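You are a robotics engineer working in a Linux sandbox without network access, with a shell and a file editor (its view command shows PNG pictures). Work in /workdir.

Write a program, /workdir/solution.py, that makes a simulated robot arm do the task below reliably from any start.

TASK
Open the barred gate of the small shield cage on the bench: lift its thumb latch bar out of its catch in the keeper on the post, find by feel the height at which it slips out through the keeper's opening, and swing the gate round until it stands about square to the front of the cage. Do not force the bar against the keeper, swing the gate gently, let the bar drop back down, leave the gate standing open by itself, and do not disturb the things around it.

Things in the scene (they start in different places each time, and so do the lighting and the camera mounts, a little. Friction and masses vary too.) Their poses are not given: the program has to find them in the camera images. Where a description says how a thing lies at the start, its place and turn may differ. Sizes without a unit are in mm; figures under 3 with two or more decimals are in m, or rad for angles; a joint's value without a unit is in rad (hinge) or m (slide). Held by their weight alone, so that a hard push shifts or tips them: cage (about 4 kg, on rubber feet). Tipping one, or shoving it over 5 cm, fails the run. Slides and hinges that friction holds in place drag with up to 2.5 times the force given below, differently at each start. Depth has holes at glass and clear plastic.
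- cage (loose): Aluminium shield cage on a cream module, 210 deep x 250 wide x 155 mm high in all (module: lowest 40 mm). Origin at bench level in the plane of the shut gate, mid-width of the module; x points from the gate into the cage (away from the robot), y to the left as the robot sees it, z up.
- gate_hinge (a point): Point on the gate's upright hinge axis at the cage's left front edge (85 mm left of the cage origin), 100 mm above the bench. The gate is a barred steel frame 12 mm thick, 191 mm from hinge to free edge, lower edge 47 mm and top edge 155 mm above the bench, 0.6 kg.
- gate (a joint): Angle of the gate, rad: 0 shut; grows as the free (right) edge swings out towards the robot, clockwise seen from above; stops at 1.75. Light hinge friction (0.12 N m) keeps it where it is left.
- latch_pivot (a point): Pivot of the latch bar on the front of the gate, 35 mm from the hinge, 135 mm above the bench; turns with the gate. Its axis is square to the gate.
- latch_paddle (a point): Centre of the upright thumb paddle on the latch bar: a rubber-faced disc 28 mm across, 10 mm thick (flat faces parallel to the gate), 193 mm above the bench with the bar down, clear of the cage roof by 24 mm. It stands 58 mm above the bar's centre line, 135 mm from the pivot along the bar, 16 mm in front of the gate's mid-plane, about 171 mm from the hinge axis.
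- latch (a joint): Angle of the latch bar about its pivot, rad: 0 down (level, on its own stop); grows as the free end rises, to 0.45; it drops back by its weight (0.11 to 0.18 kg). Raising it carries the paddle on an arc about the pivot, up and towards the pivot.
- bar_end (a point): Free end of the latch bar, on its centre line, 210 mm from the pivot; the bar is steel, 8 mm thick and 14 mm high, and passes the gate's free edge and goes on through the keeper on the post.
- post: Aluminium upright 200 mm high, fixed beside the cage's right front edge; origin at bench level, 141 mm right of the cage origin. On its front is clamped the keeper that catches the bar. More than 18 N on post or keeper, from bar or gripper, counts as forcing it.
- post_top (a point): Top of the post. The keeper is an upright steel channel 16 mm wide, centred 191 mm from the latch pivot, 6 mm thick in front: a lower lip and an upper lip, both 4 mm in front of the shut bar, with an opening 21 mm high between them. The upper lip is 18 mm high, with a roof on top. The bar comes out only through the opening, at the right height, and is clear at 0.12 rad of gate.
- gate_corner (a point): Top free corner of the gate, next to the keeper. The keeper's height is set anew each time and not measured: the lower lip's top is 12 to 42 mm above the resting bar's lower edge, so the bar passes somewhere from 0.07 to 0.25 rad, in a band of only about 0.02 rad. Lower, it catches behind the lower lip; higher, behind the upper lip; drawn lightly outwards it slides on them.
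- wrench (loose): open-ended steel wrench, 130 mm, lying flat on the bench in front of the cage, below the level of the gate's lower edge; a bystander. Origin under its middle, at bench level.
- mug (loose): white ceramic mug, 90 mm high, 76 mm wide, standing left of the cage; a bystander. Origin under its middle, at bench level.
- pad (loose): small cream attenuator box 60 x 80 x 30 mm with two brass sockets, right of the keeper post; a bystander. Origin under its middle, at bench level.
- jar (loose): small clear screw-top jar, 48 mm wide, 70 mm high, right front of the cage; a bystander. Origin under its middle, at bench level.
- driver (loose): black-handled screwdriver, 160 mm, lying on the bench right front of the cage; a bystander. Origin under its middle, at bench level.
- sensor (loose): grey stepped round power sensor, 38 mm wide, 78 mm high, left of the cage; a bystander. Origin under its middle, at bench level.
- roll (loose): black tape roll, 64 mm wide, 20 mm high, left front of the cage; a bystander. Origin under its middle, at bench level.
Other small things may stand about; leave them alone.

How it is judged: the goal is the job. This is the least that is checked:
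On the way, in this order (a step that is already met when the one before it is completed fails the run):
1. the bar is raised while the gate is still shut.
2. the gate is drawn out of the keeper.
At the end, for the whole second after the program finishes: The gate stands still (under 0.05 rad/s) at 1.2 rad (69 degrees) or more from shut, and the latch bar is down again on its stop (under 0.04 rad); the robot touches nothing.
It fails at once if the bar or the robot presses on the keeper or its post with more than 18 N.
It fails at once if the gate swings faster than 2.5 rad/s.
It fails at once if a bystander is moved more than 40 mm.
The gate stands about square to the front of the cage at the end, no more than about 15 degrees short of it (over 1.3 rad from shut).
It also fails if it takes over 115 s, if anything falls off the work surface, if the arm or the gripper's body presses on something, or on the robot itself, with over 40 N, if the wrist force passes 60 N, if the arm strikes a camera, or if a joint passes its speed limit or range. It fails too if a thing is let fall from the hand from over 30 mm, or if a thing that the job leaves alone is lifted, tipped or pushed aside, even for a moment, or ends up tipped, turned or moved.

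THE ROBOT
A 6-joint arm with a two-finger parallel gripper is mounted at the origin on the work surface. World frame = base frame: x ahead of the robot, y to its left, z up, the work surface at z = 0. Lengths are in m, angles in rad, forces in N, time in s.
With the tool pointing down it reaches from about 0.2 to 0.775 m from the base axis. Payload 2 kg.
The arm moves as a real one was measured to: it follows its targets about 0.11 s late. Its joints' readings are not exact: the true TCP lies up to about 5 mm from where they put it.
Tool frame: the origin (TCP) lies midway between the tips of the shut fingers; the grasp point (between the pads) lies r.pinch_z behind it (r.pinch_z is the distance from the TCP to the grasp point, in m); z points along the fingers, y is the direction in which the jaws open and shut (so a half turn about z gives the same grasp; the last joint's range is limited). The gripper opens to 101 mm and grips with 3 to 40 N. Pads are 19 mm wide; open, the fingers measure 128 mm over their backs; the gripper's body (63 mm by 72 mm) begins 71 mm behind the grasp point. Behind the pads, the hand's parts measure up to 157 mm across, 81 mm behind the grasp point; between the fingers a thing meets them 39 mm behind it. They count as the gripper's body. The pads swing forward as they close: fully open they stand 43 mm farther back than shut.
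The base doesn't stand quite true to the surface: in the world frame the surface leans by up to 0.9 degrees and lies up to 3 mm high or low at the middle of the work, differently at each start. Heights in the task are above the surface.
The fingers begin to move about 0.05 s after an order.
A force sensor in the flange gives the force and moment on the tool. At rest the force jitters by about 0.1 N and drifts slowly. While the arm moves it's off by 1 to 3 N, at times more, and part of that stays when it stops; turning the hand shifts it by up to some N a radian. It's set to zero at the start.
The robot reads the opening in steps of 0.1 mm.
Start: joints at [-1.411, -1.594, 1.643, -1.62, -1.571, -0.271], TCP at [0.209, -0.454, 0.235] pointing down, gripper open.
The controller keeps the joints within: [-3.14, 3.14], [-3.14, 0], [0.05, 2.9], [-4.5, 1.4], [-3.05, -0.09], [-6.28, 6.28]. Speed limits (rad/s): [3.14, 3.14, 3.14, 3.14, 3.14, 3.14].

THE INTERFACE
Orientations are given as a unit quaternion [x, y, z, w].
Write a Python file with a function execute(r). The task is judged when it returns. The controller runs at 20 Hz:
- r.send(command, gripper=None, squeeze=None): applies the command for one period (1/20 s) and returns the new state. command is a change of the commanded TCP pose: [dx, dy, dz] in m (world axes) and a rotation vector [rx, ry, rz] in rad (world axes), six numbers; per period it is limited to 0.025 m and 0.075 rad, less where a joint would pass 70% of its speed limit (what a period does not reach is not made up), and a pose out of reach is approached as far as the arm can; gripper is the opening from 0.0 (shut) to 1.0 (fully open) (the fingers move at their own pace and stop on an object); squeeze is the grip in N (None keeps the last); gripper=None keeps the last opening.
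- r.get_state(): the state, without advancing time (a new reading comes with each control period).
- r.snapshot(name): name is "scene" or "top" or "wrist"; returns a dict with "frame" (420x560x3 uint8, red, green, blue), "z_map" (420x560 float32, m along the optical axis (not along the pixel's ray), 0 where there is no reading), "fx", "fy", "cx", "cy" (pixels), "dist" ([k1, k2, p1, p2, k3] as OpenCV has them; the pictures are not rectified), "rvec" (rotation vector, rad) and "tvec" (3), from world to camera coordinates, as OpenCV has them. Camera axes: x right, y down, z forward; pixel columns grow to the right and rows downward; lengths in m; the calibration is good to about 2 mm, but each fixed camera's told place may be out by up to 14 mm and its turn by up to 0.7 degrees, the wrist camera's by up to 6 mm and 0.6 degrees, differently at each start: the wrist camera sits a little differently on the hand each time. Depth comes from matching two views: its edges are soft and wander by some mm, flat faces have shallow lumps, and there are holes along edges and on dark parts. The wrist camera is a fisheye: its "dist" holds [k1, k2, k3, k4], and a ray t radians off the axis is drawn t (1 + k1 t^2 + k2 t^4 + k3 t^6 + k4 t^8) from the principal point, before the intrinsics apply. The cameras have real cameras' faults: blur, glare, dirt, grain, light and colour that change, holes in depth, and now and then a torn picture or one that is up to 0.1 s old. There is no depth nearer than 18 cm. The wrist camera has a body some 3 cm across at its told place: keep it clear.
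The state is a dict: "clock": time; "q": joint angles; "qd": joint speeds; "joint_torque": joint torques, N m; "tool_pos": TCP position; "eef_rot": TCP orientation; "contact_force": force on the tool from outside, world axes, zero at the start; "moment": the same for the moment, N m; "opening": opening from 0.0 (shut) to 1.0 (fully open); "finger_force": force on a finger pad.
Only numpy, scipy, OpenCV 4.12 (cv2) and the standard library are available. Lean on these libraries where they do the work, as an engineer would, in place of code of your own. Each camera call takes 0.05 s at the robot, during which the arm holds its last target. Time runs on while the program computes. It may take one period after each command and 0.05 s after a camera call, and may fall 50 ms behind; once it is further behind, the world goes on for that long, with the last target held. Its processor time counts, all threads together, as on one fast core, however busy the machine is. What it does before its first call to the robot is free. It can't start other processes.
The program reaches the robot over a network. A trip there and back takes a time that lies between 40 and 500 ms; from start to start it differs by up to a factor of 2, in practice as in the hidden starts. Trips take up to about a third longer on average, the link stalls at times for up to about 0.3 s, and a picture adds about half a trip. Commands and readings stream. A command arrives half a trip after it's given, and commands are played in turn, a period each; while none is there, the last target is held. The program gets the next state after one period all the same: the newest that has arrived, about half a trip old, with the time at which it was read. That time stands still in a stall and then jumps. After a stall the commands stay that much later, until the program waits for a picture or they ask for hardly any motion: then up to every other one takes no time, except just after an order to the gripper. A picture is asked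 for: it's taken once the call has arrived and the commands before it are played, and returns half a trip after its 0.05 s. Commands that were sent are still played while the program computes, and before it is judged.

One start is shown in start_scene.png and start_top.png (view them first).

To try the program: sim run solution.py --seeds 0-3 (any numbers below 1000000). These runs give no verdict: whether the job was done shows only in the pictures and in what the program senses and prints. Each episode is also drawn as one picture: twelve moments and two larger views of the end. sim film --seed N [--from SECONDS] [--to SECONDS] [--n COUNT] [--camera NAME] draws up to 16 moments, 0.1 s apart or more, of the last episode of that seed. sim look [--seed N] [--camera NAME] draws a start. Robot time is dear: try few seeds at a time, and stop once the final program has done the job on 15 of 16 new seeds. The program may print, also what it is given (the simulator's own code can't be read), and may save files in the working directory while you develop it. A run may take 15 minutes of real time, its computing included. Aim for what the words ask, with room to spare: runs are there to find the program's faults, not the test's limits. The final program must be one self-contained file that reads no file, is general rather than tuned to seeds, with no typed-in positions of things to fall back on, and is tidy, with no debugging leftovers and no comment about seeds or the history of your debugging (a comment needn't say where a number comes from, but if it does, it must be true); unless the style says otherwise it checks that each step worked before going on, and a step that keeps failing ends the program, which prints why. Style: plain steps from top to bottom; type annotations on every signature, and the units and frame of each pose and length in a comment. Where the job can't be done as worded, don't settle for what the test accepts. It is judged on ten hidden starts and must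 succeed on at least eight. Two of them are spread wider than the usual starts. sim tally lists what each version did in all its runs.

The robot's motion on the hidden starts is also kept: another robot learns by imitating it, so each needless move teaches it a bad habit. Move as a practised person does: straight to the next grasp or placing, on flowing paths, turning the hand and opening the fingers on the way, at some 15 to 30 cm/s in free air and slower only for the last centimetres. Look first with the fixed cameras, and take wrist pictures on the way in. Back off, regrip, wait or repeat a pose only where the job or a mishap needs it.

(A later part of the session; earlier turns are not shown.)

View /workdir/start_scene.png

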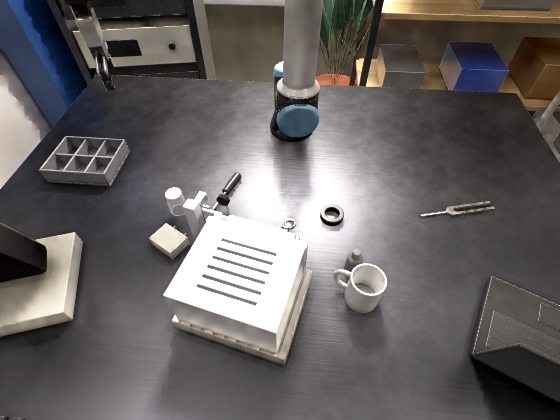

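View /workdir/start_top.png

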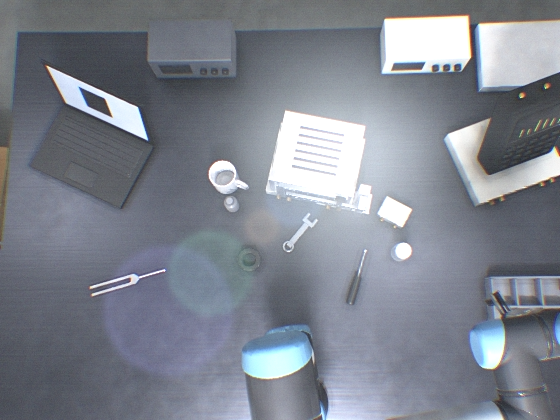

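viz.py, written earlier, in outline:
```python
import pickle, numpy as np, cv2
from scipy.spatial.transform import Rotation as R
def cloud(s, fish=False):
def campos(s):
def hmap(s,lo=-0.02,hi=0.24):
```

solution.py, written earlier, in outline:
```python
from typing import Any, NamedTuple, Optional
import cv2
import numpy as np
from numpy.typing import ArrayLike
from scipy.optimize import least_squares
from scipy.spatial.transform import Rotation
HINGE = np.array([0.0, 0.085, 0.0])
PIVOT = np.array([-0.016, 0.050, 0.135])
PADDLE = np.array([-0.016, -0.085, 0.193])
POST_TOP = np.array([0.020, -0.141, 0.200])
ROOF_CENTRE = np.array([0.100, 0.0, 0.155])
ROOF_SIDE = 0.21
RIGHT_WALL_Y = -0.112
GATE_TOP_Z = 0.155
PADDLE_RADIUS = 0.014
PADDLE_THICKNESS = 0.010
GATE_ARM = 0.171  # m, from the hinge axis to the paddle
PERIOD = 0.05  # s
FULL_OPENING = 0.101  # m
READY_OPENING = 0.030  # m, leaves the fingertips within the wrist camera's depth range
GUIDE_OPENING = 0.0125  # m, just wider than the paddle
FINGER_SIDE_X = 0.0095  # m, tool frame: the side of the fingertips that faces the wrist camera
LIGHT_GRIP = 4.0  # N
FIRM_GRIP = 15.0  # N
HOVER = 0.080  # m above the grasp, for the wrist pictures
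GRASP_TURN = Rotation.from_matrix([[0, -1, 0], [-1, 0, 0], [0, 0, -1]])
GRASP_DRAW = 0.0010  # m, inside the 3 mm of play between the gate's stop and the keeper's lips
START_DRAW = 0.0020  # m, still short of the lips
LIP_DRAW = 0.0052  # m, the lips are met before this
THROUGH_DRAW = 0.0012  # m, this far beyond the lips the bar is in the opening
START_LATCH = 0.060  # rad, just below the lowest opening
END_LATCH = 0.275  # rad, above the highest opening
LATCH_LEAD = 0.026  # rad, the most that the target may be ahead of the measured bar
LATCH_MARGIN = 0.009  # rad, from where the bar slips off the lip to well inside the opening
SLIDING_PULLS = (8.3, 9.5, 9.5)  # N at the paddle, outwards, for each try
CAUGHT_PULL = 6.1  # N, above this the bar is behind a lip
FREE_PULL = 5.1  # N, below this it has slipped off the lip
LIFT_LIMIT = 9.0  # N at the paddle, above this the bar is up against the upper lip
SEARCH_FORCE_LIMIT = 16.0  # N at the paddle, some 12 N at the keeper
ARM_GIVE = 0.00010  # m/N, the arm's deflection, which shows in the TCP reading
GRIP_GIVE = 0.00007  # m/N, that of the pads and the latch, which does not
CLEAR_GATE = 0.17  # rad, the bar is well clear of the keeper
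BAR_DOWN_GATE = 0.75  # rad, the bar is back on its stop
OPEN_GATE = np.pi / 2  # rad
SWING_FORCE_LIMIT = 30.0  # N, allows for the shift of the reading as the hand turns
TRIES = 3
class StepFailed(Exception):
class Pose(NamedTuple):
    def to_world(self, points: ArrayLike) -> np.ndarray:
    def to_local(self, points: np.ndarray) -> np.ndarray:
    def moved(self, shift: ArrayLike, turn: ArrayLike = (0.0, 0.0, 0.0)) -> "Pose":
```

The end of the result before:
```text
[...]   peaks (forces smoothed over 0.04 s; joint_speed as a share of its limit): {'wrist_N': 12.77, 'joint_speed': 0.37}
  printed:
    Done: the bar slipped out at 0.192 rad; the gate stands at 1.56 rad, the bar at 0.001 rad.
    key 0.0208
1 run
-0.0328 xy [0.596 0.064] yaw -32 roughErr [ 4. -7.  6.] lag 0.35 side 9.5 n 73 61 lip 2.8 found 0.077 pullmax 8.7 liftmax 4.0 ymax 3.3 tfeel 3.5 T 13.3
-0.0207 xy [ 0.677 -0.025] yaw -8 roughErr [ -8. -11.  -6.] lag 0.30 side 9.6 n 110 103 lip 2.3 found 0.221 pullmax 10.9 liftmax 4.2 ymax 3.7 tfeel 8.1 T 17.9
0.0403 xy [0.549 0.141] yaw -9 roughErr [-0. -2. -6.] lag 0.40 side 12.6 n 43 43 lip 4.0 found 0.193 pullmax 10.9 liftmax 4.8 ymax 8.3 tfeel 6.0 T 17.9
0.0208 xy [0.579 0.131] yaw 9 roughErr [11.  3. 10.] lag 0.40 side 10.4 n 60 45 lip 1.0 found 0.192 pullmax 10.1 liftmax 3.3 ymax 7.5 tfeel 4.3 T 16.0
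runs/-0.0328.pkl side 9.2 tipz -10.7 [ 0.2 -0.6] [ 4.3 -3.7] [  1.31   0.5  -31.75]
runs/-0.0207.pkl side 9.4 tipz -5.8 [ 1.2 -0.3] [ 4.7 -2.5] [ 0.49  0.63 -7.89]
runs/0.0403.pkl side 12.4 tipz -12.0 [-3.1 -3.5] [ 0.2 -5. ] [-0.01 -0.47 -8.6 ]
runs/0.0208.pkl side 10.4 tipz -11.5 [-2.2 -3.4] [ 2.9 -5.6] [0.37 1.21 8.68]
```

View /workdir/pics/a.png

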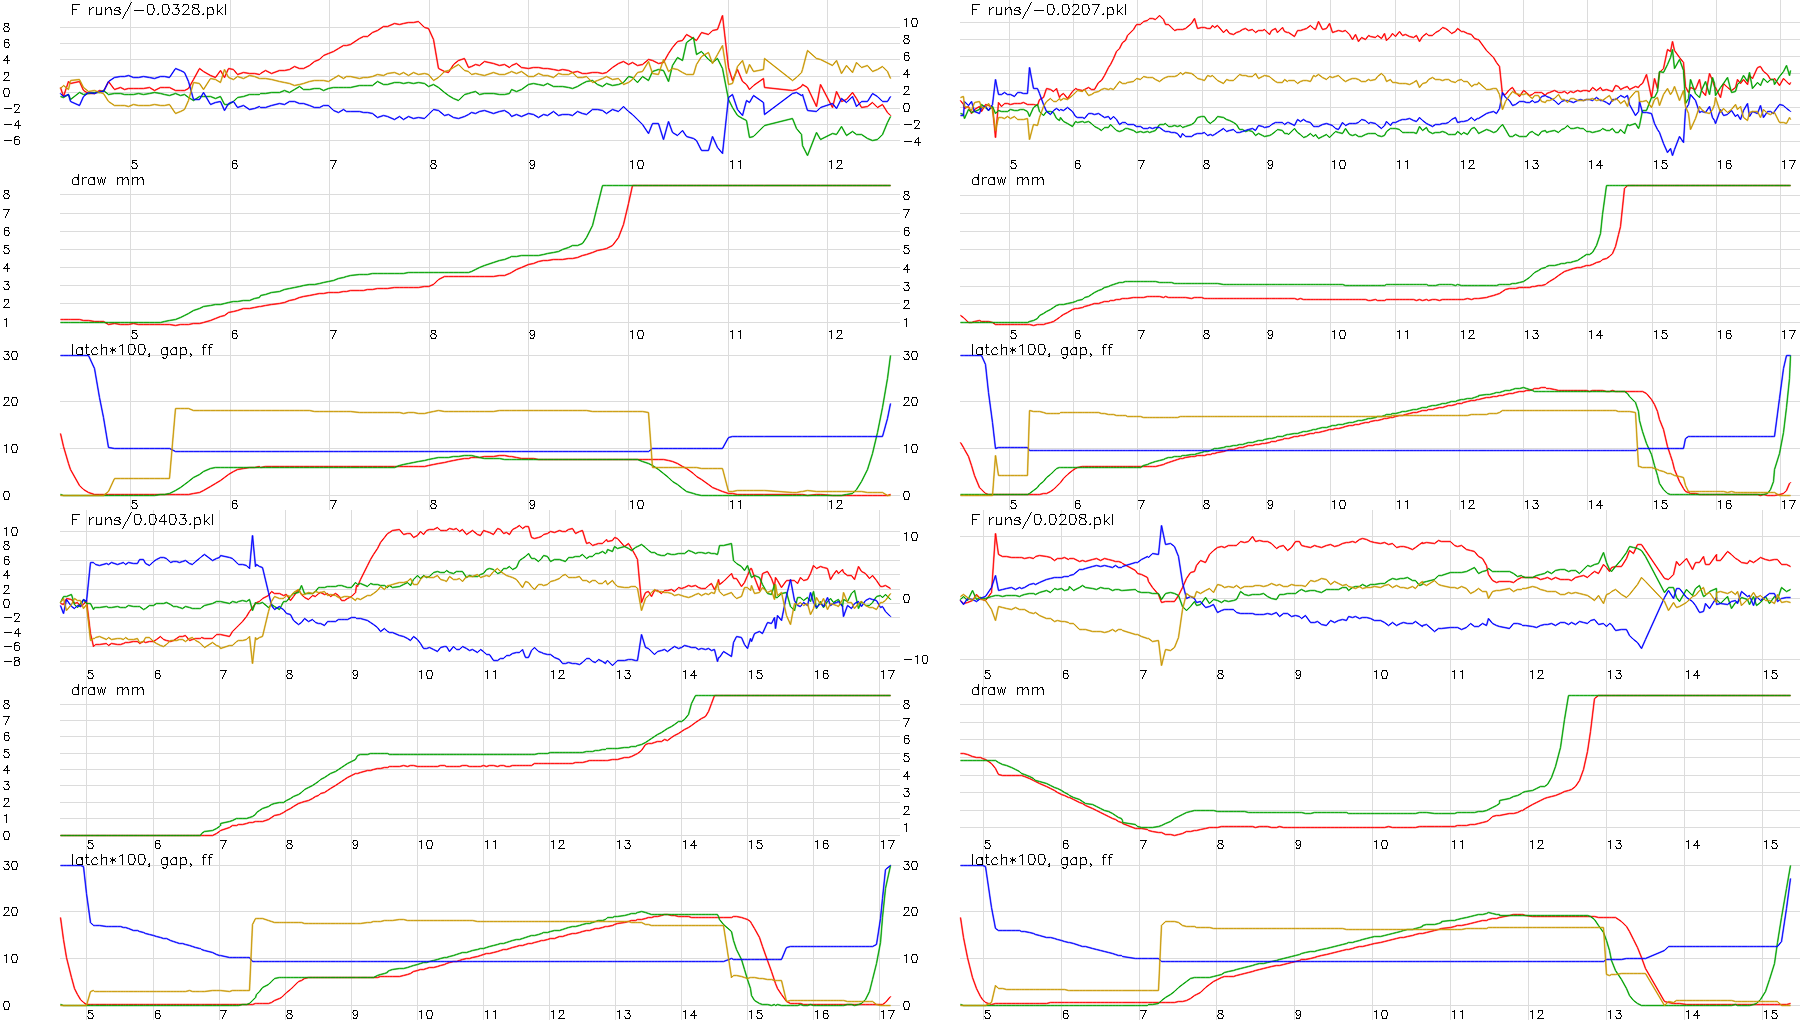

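```bash
cd /workdir; cat > an9.py <<'E'
from viz import *
from solution import *
import glob
rng=np.random.default_rng(0); errs=[]; fails=0
for f in sorted(glob.glob('runs/*.pkl')):
    d=pickle.load(open(f,'rb')); n,w,s=d['shots'][1]; P=point_cloud(w); P=P[np.linalg.norm(P-s['tool_pos'],axis=1)<0.3]
    ref=fine_cage(P,Pose(*d['rough']))
    for k in range(25):
        c=ref.moved(rng.uniform(-1,1,3)*[.025,.025,.022],[0,0,rng.uniform(-.07,.07)]); c=Pose(c.pos,R.from_euler('z',c.rot.as_euler('xyz')[2]))
        try: g=fine_cage(P,c); errs.append(np.r_[(ref.to_local(g.to_world(PADDLE))-PADDLE)*1e3,np.degrees((ref.rot.inv()*g.rot).as_rotvec())])
        except StepFailed as e: fails+=1; print(f,e,ref.to_local(c.pos).round(3))
print(len(errs),fails,np.abs(errs).max(0).round(2),np.std(errs,0).round(2))
for f in sorted(glob.glob('data/[pw]*.pkl')):
    d=pickle.load(open(f,'rb')); a,b=rough_cage(d['top']),rough_cage(d['scene']); print(f,a.to_local(b.pos).round(3),np.degrees((a.rot.inv()*b.rot).magnitude()).round(1))
E
python3 an9.py
```

```text
350 0 [0.08 1.29 0.49 0.41 0.21 0.6 ] [0.02 0.33 0.16 0.1  0.07 0.15]
data/p0.pkl [ 0.001  0.009 -0.009] 0.4
data/p1.pkl [ 0.008 -0.027 -0.001] 1.2
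data/p2.pkl [-0.018  0.007 -0.018] 1.4
data/p3.pkl [-0.017  0.004  0.005] 2.6
data/w4.pkl [-0.017  0.004  0.005] 2.6
data/w5.pkl [ 0.008 -0.027 -0.001] 1.2
```

```bash
cd /workdir; sim run solution.py --seeds 100-115 | grep -v "printed:"
```

```text
seed 100: ran (14.33 s)
  peaks (forces smoothed over 0.04 s; joint_speed as a share of its limit): {'wrist_N': 9.68, 'joint_speed': 0.36}
    Done: the bar slipped out at 0.117 rad; the gate stands at 1.57 rad, the bar at -0.001 rad.
seed 101: ran (18.02 s)
  peaks (forces smoothed over 0.04 s; joint_speed as a share of its limit): {'wrist_N': 12.25, 'joint_speed': 0.38}
    Done: the bar slipped out at 0.225 rad; the gate stands at 1.56 rad, the bar at -0.004 rad.
seed 102: ran (17.67 s)
  peaks (forces smoothed over 0.04 s; joint_speed as a share of its limit): {'wrist_N': 10.22, 'joint_speed': 0.37}
    Done: the bar slipped out at 0.225 rad; the gate stands at 1.57 rad, the bar at -0.003 rad.
seed 103: ran (15.04 s)
  peaks (forces smoothed over 0.04 s; joint_speed as a share of its limit): {'wrist_N': 12.15, 'joint_speed': 0.33}
    Done: the bar slipped out at 0.112 rad; the gate stands at 1.57 rad, the bar at 0.003 rad.
seed 104: ran (14.51 s)
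  peaks (forces smoothed over 0.04 s; joint_speed as a share of its limit): {'wrist_N': 12.82, 'joint_speed': 0.35}
    Done: the bar slipped out at 0.136 rad; the gate stands at 1.56 rad, the bar at 0.000 rad.
seed 105: ran (16.25 s)
  peaks (forces smoothed over 0.04 s; joint_speed as a share of its limit): {'wrist_N': 11.66, 'joint_speed': 0.37}
    Done: the bar slipped out at 0.173 rad; the gate stands at 1.56 rad, the bar at -0.003 rad.
seed 106: ran (14.24 s)
  peaks (forces smoothed over 0.04 s; joint_speed as a share of its limit): {'wrist_N': 9.87, 'joint_speed': 0.35}
    Done: the bar slipped out at 0.105 rad; the gate stands at 1.56 rad, the bar at -0.002 rad.
seed 107: ran (13.98 s)
  peaks (forces smoothed over 0.04 s; joint_speed as a share of its limit): {'wrist_N': 10.65, 'joint_speed': 0.35}
    Done: the bar slipped out at 0.098 rad; the gate stands at 1.56 rad, the bar at -0.006 rad.
seed 108: ran (14.6 s)
  peaks (forces smoothed over 0.04 s; joint_speed as a share of its limit): {'wrist_N': 8.81, 'joint_speed': 0.34}
    Done: the bar slipped out at 0.131 rad; the gate stands at 1.56 rad, the bar at 0.002 rad.
seed 109: ran (14.89 s)
  peaks (forces smoothed over 0.04 s; joint_speed as a share of its limit): {'wrist_N': 9.66, 'joint_speed': 0.35}
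    Done: the bar slipped out at 0.152 rad; the gate stands at 1.57 rad, the bar at -0.002 rad.
seed 110: ran (13.59 s)
  peaks (forces smoothed over 0.04 s; joint_speed as a share of its limit): {'wrist_N': 11.84, 'joint_speed': 0.35}
    Done: the bar slipped out at 0.082 rad; the gate stands at 1.56 rad, the bar at -0.001 rad.
seed 111: ran (14.38 s)
  peaks (forces smoothed over 0.04 s; joint_speed as a share of its limit): {'wrist_N': 12.38, 'joint_speed': 0.39}
    Done: the bar slipped out at 0.103 rad; the gate stands at 1.56 rad, the bar at -0.004 rad.
seed 112: ran (15.35 s)
  peaks (forces smoothed over 0.04 s; joint_speed as a share of its limit): {'wrist_N': 13.04, 'joint_speed': 0.38}
    Done: the bar slipped out at 0.135 rad; the gate stands at 1.56 rad, the bar at -0.002 rad.
seed 113: ran (16.91 s, 0.05 s of it while the program computed)
  peaks (forces smoothed over 0.04 s; joint_speed as a share of its limit): {'wrist_N': 11.62, 'joint_speed': 0.35}
    Done: the bar slipped out at 0.202 rad; the gate stands at 1.57 rad, the bar at -0.000 rad.
seed 114: ran (15.22 s)
  peaks (forces smoothed over 0.04 s; joint_speed as a share of its limit): {'wrist_N': 9.94, 'joint_speed': 0.33}
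    Done: the bar slipped out at 0.185 rad; the gate stands at 1.56 rad, the bar at -0.001 rad.
seed 115: ran (13.62 s)
  peaks (forces smoothed over 0.04 s; joint_speed as a share of its limit): {'wrist_N': 9.99, 'joint_speed': 0.37}
    Done: the bar slipped out at 0.096 rad; the gate stands at 1.56 rad, the bar at -0.001 rad.
seed 100 drawn, picture: /workdir/pics/film_41_100.png
seed 101 drawn, picture: /workdir/pics/film_41_101.png
seed 102 drawn, picture: /workdir/pics/film_41_102.png
seed 103 drawn, picture: /workdir/pics/film_41_103.png
seed 104 drawn, picture: /workdir/pics/film_41_104.png
seed 105 drawn, picture: /workdir/pics/film_41_105.png
seed 106 drawn, picture: /workdir/pics/film_41_106.png
seed 107 drawn, picture: /workdir/pics/film_41_107.png
seed 108 drawn, picture: /workdir/pics/film_41_108.png
seed 109 drawn, picture: /workdir/pics/film_41_109.png
seed 110 drawn, picture: /workdir/pics/film_41_110.png
seed 111 drawn, picture: /workdir/pics/film_41_111.png
seed 112 drawn, picture: /workdir/pics/film_41_112.png
seed 113 drawn, picture: /workdir/pics/film_41_113.png
seed 114 drawn, picture: /workdir/pics/film_41_114.png
seed 115 drawn, picture: /workdir/pics/film_41_115.png
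16 run
```

```bash
cd /workdir; python3 -c "
import cv2,numpy as np
a=[];b=[]
for s in range(100,116):
    im=cv2.imread(f'pics/film_41_{s}.png'); f=im[:225,:300]; l=im[450:675,900:]
    a.append(cv2.resize(np.hstack([f[70:,40:260],l[70:,40:260],cv2.absdiff(f,l)[70:,40:260]]),None,fx=1.4,fy=1.4))
cv2.imwrite('pics/a.png',np.vstack([np.hstack(a[i:i+2]) for i in range(0,16,2)]))
"; sim film --seed 101 --from 5 --to 18 --n 12 --camera wrist; sim tally
```

View /workdir/pics/a.png

View /workdir/pics/film_41_101.png

```text
picture: /workdir/pics/part_0_101.png
version 1, probe.py: 4 runs, on seeds 0-3; peak wrist force 0 N, highest fall 0 mm, largest shift of a thing to be left alone 0 mm
version 2, probe2.py: 2 runs, on seeds 0-1; peak wrist force 1 N, highest fall 0 mm, largest shift of a thing to be left alone 0 mm
version 3, exp1.py: 3 runs, on seeds 0-2; peak wrist force 18 N, highest fall 0 mm, largest shift of a thing to be left alone 0 mm
version 4, dev.py: 4 runs, on seeds 0-3; peak wrist force 15 N, highest fall 0 mm, largest shift of a thing to be left alone 0 mm
version 5, dev.py: 8 runs, on seeds 4-11; peak wrist force 13 N, highest fall 0 mm, largest shift of a thing to be left alone 0 mm
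version 6, dev.py: 2 runs, on seeds 4,7; peak wrist force 13 N, highest fall 0 mm, largest shift of a thing to be left alone 0 mm
version 7, dev.py: 1 runs, on seeds 12; peak wrist force 14 N, highest fall 0 mm, largest shift of a thing to be left alone 0 mm
version 8, dev.py: 1 runs, on seeds 13; peak wrist force 13 N, highest fall 0 mm, largest shift of a thing to be left alone 0 mm
version 9, solution.py as it stands: 16 runs, on seeds 100-115; peak wrist force 13 N, highest fall 0 mm, largest shift of a thing to be left alone 0 mm
```

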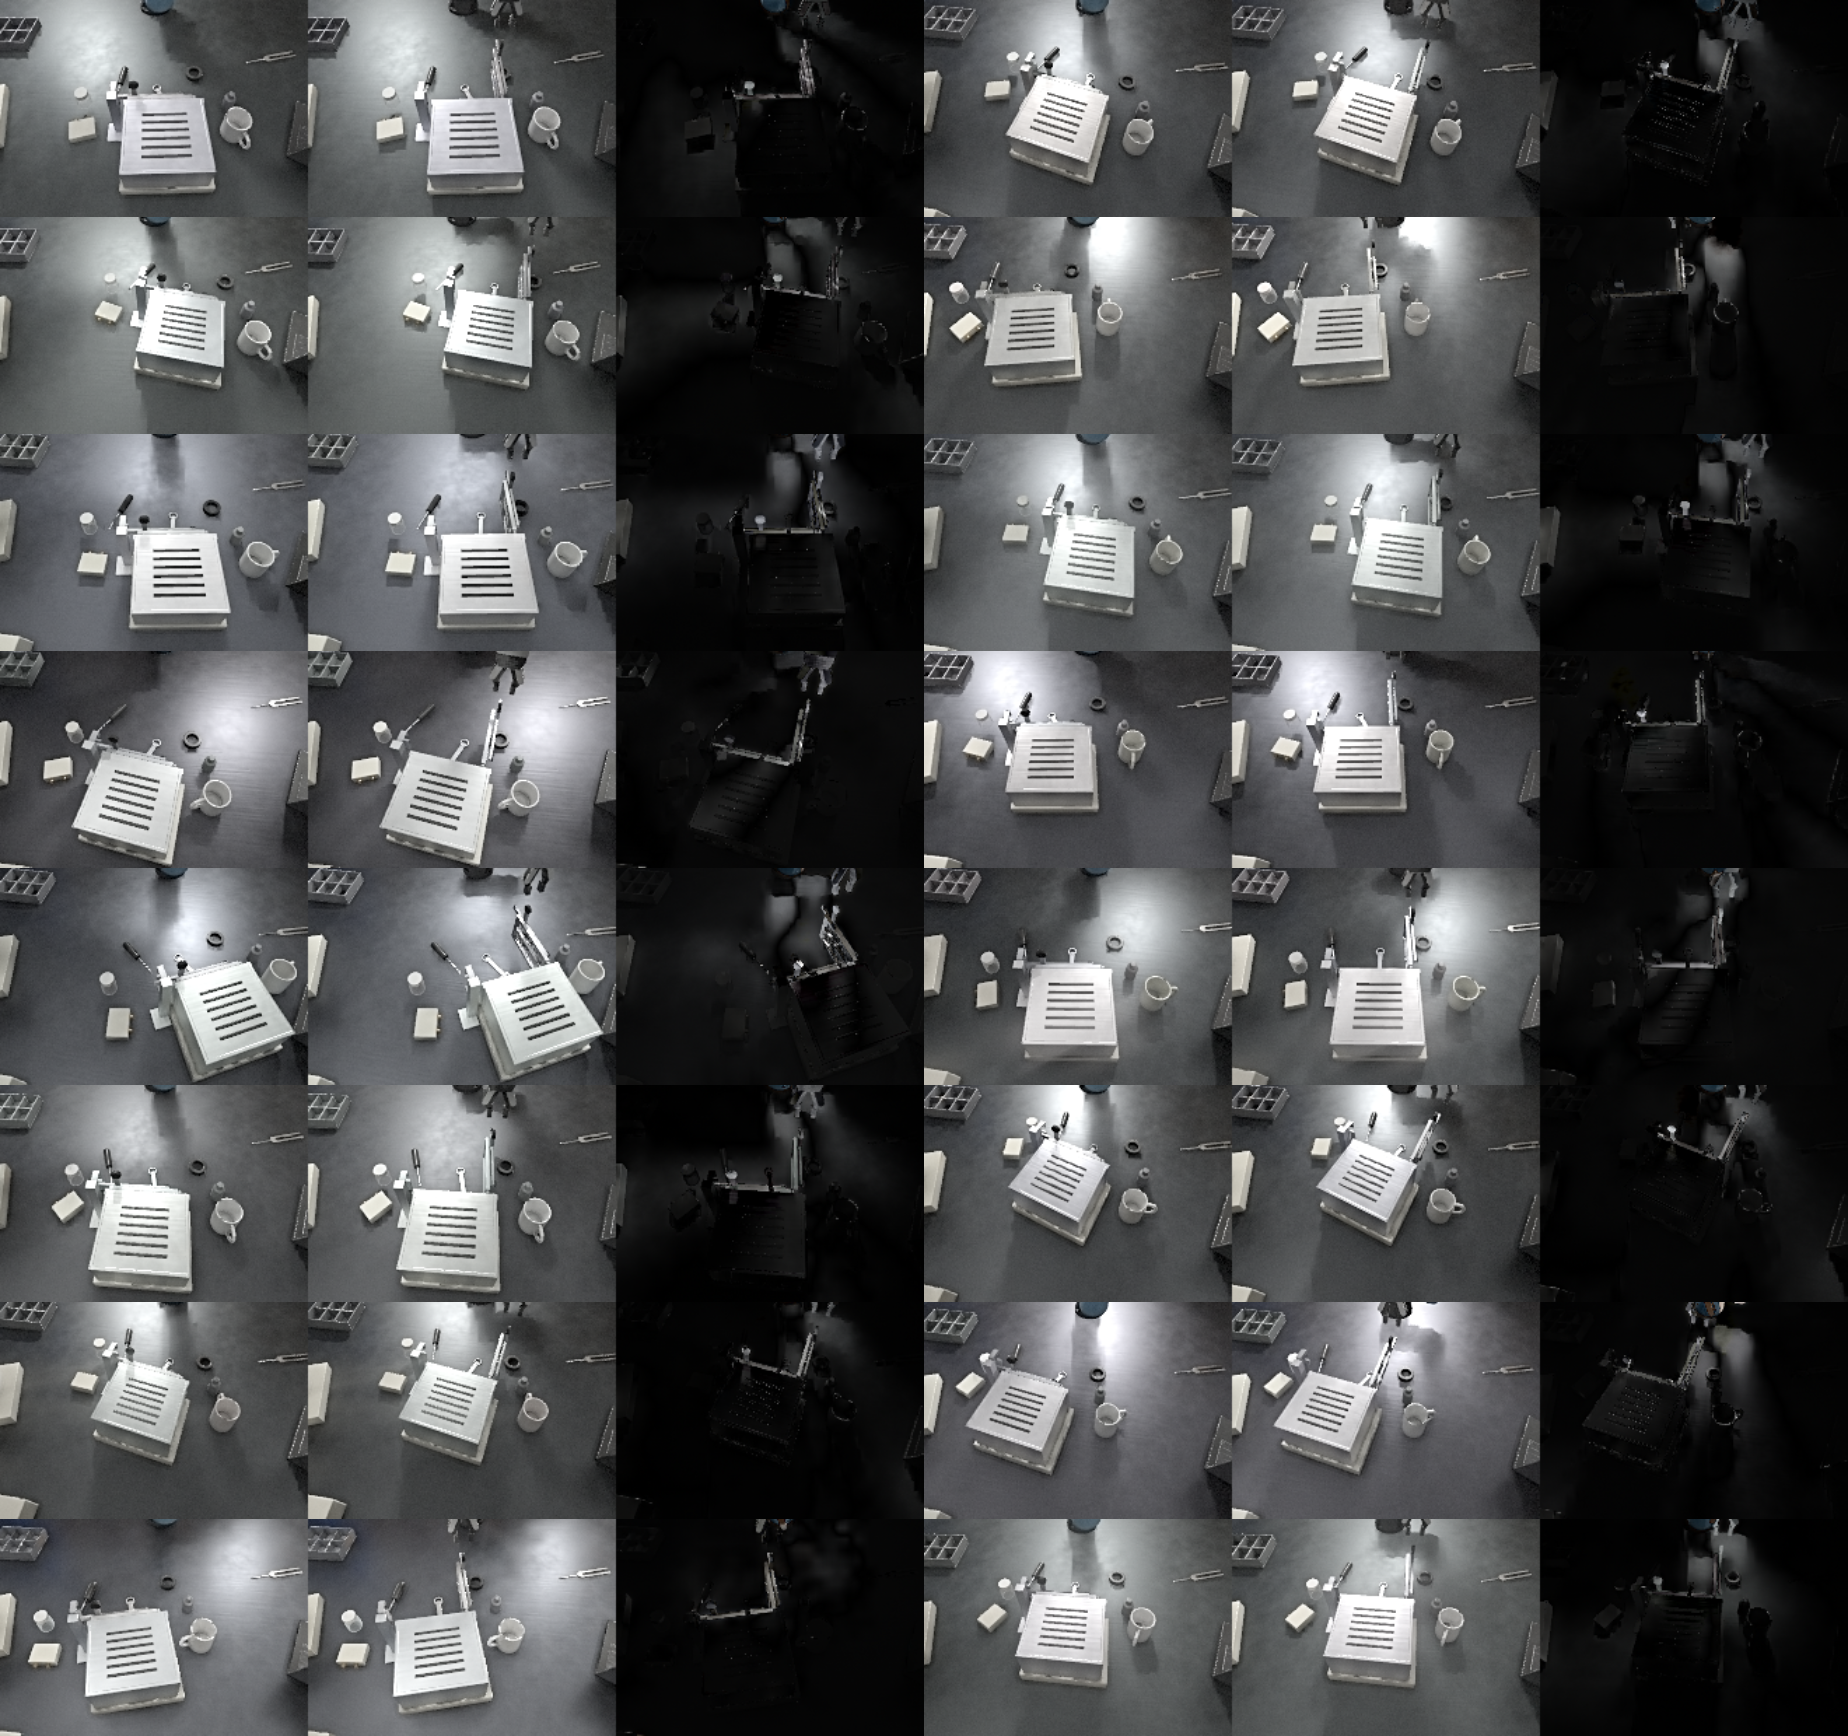

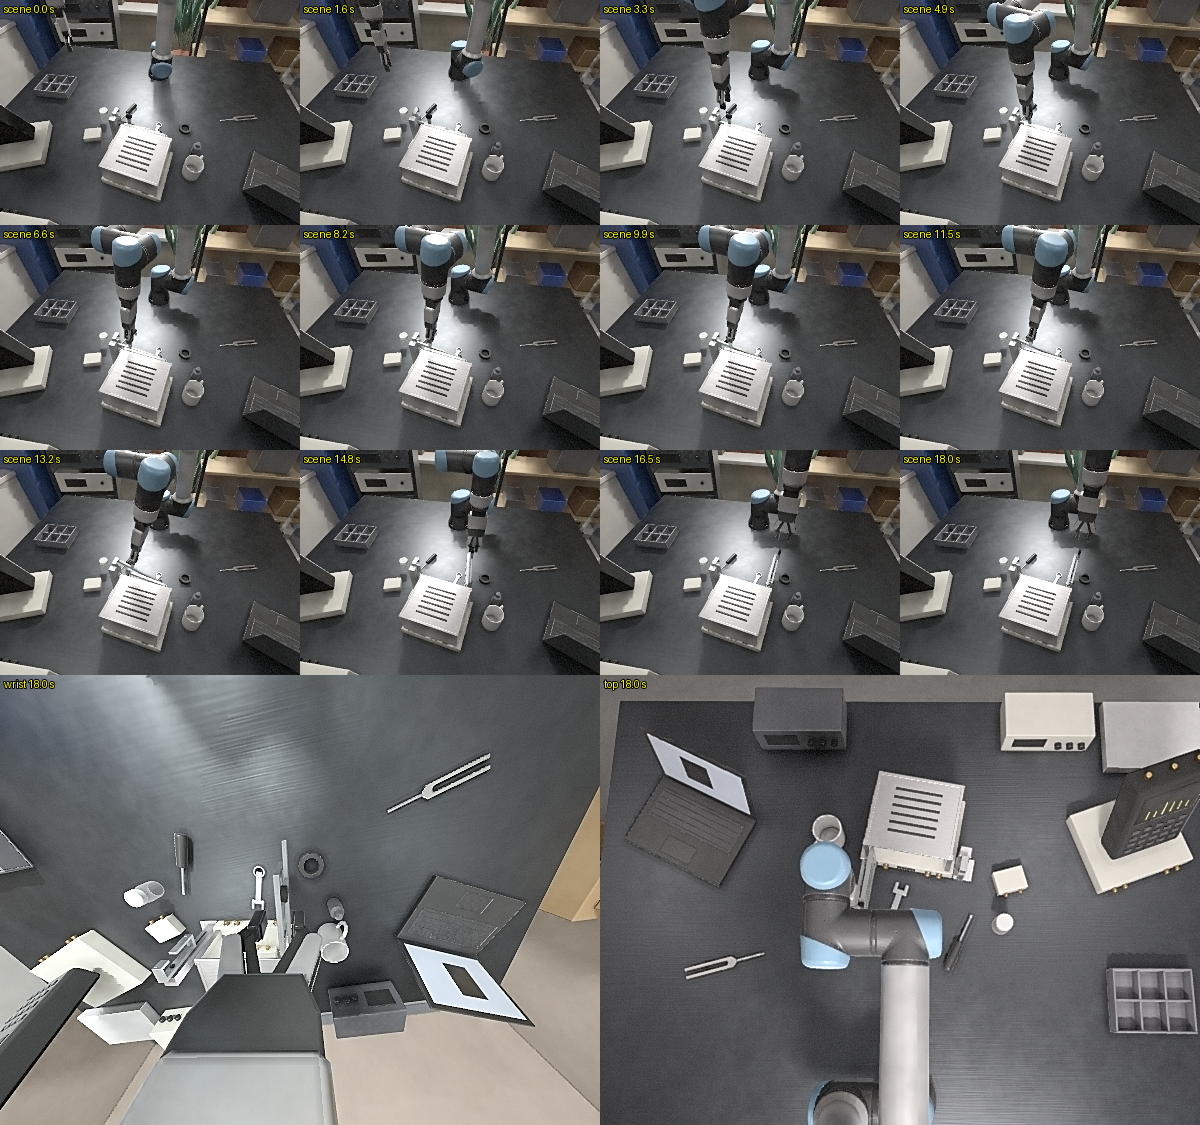

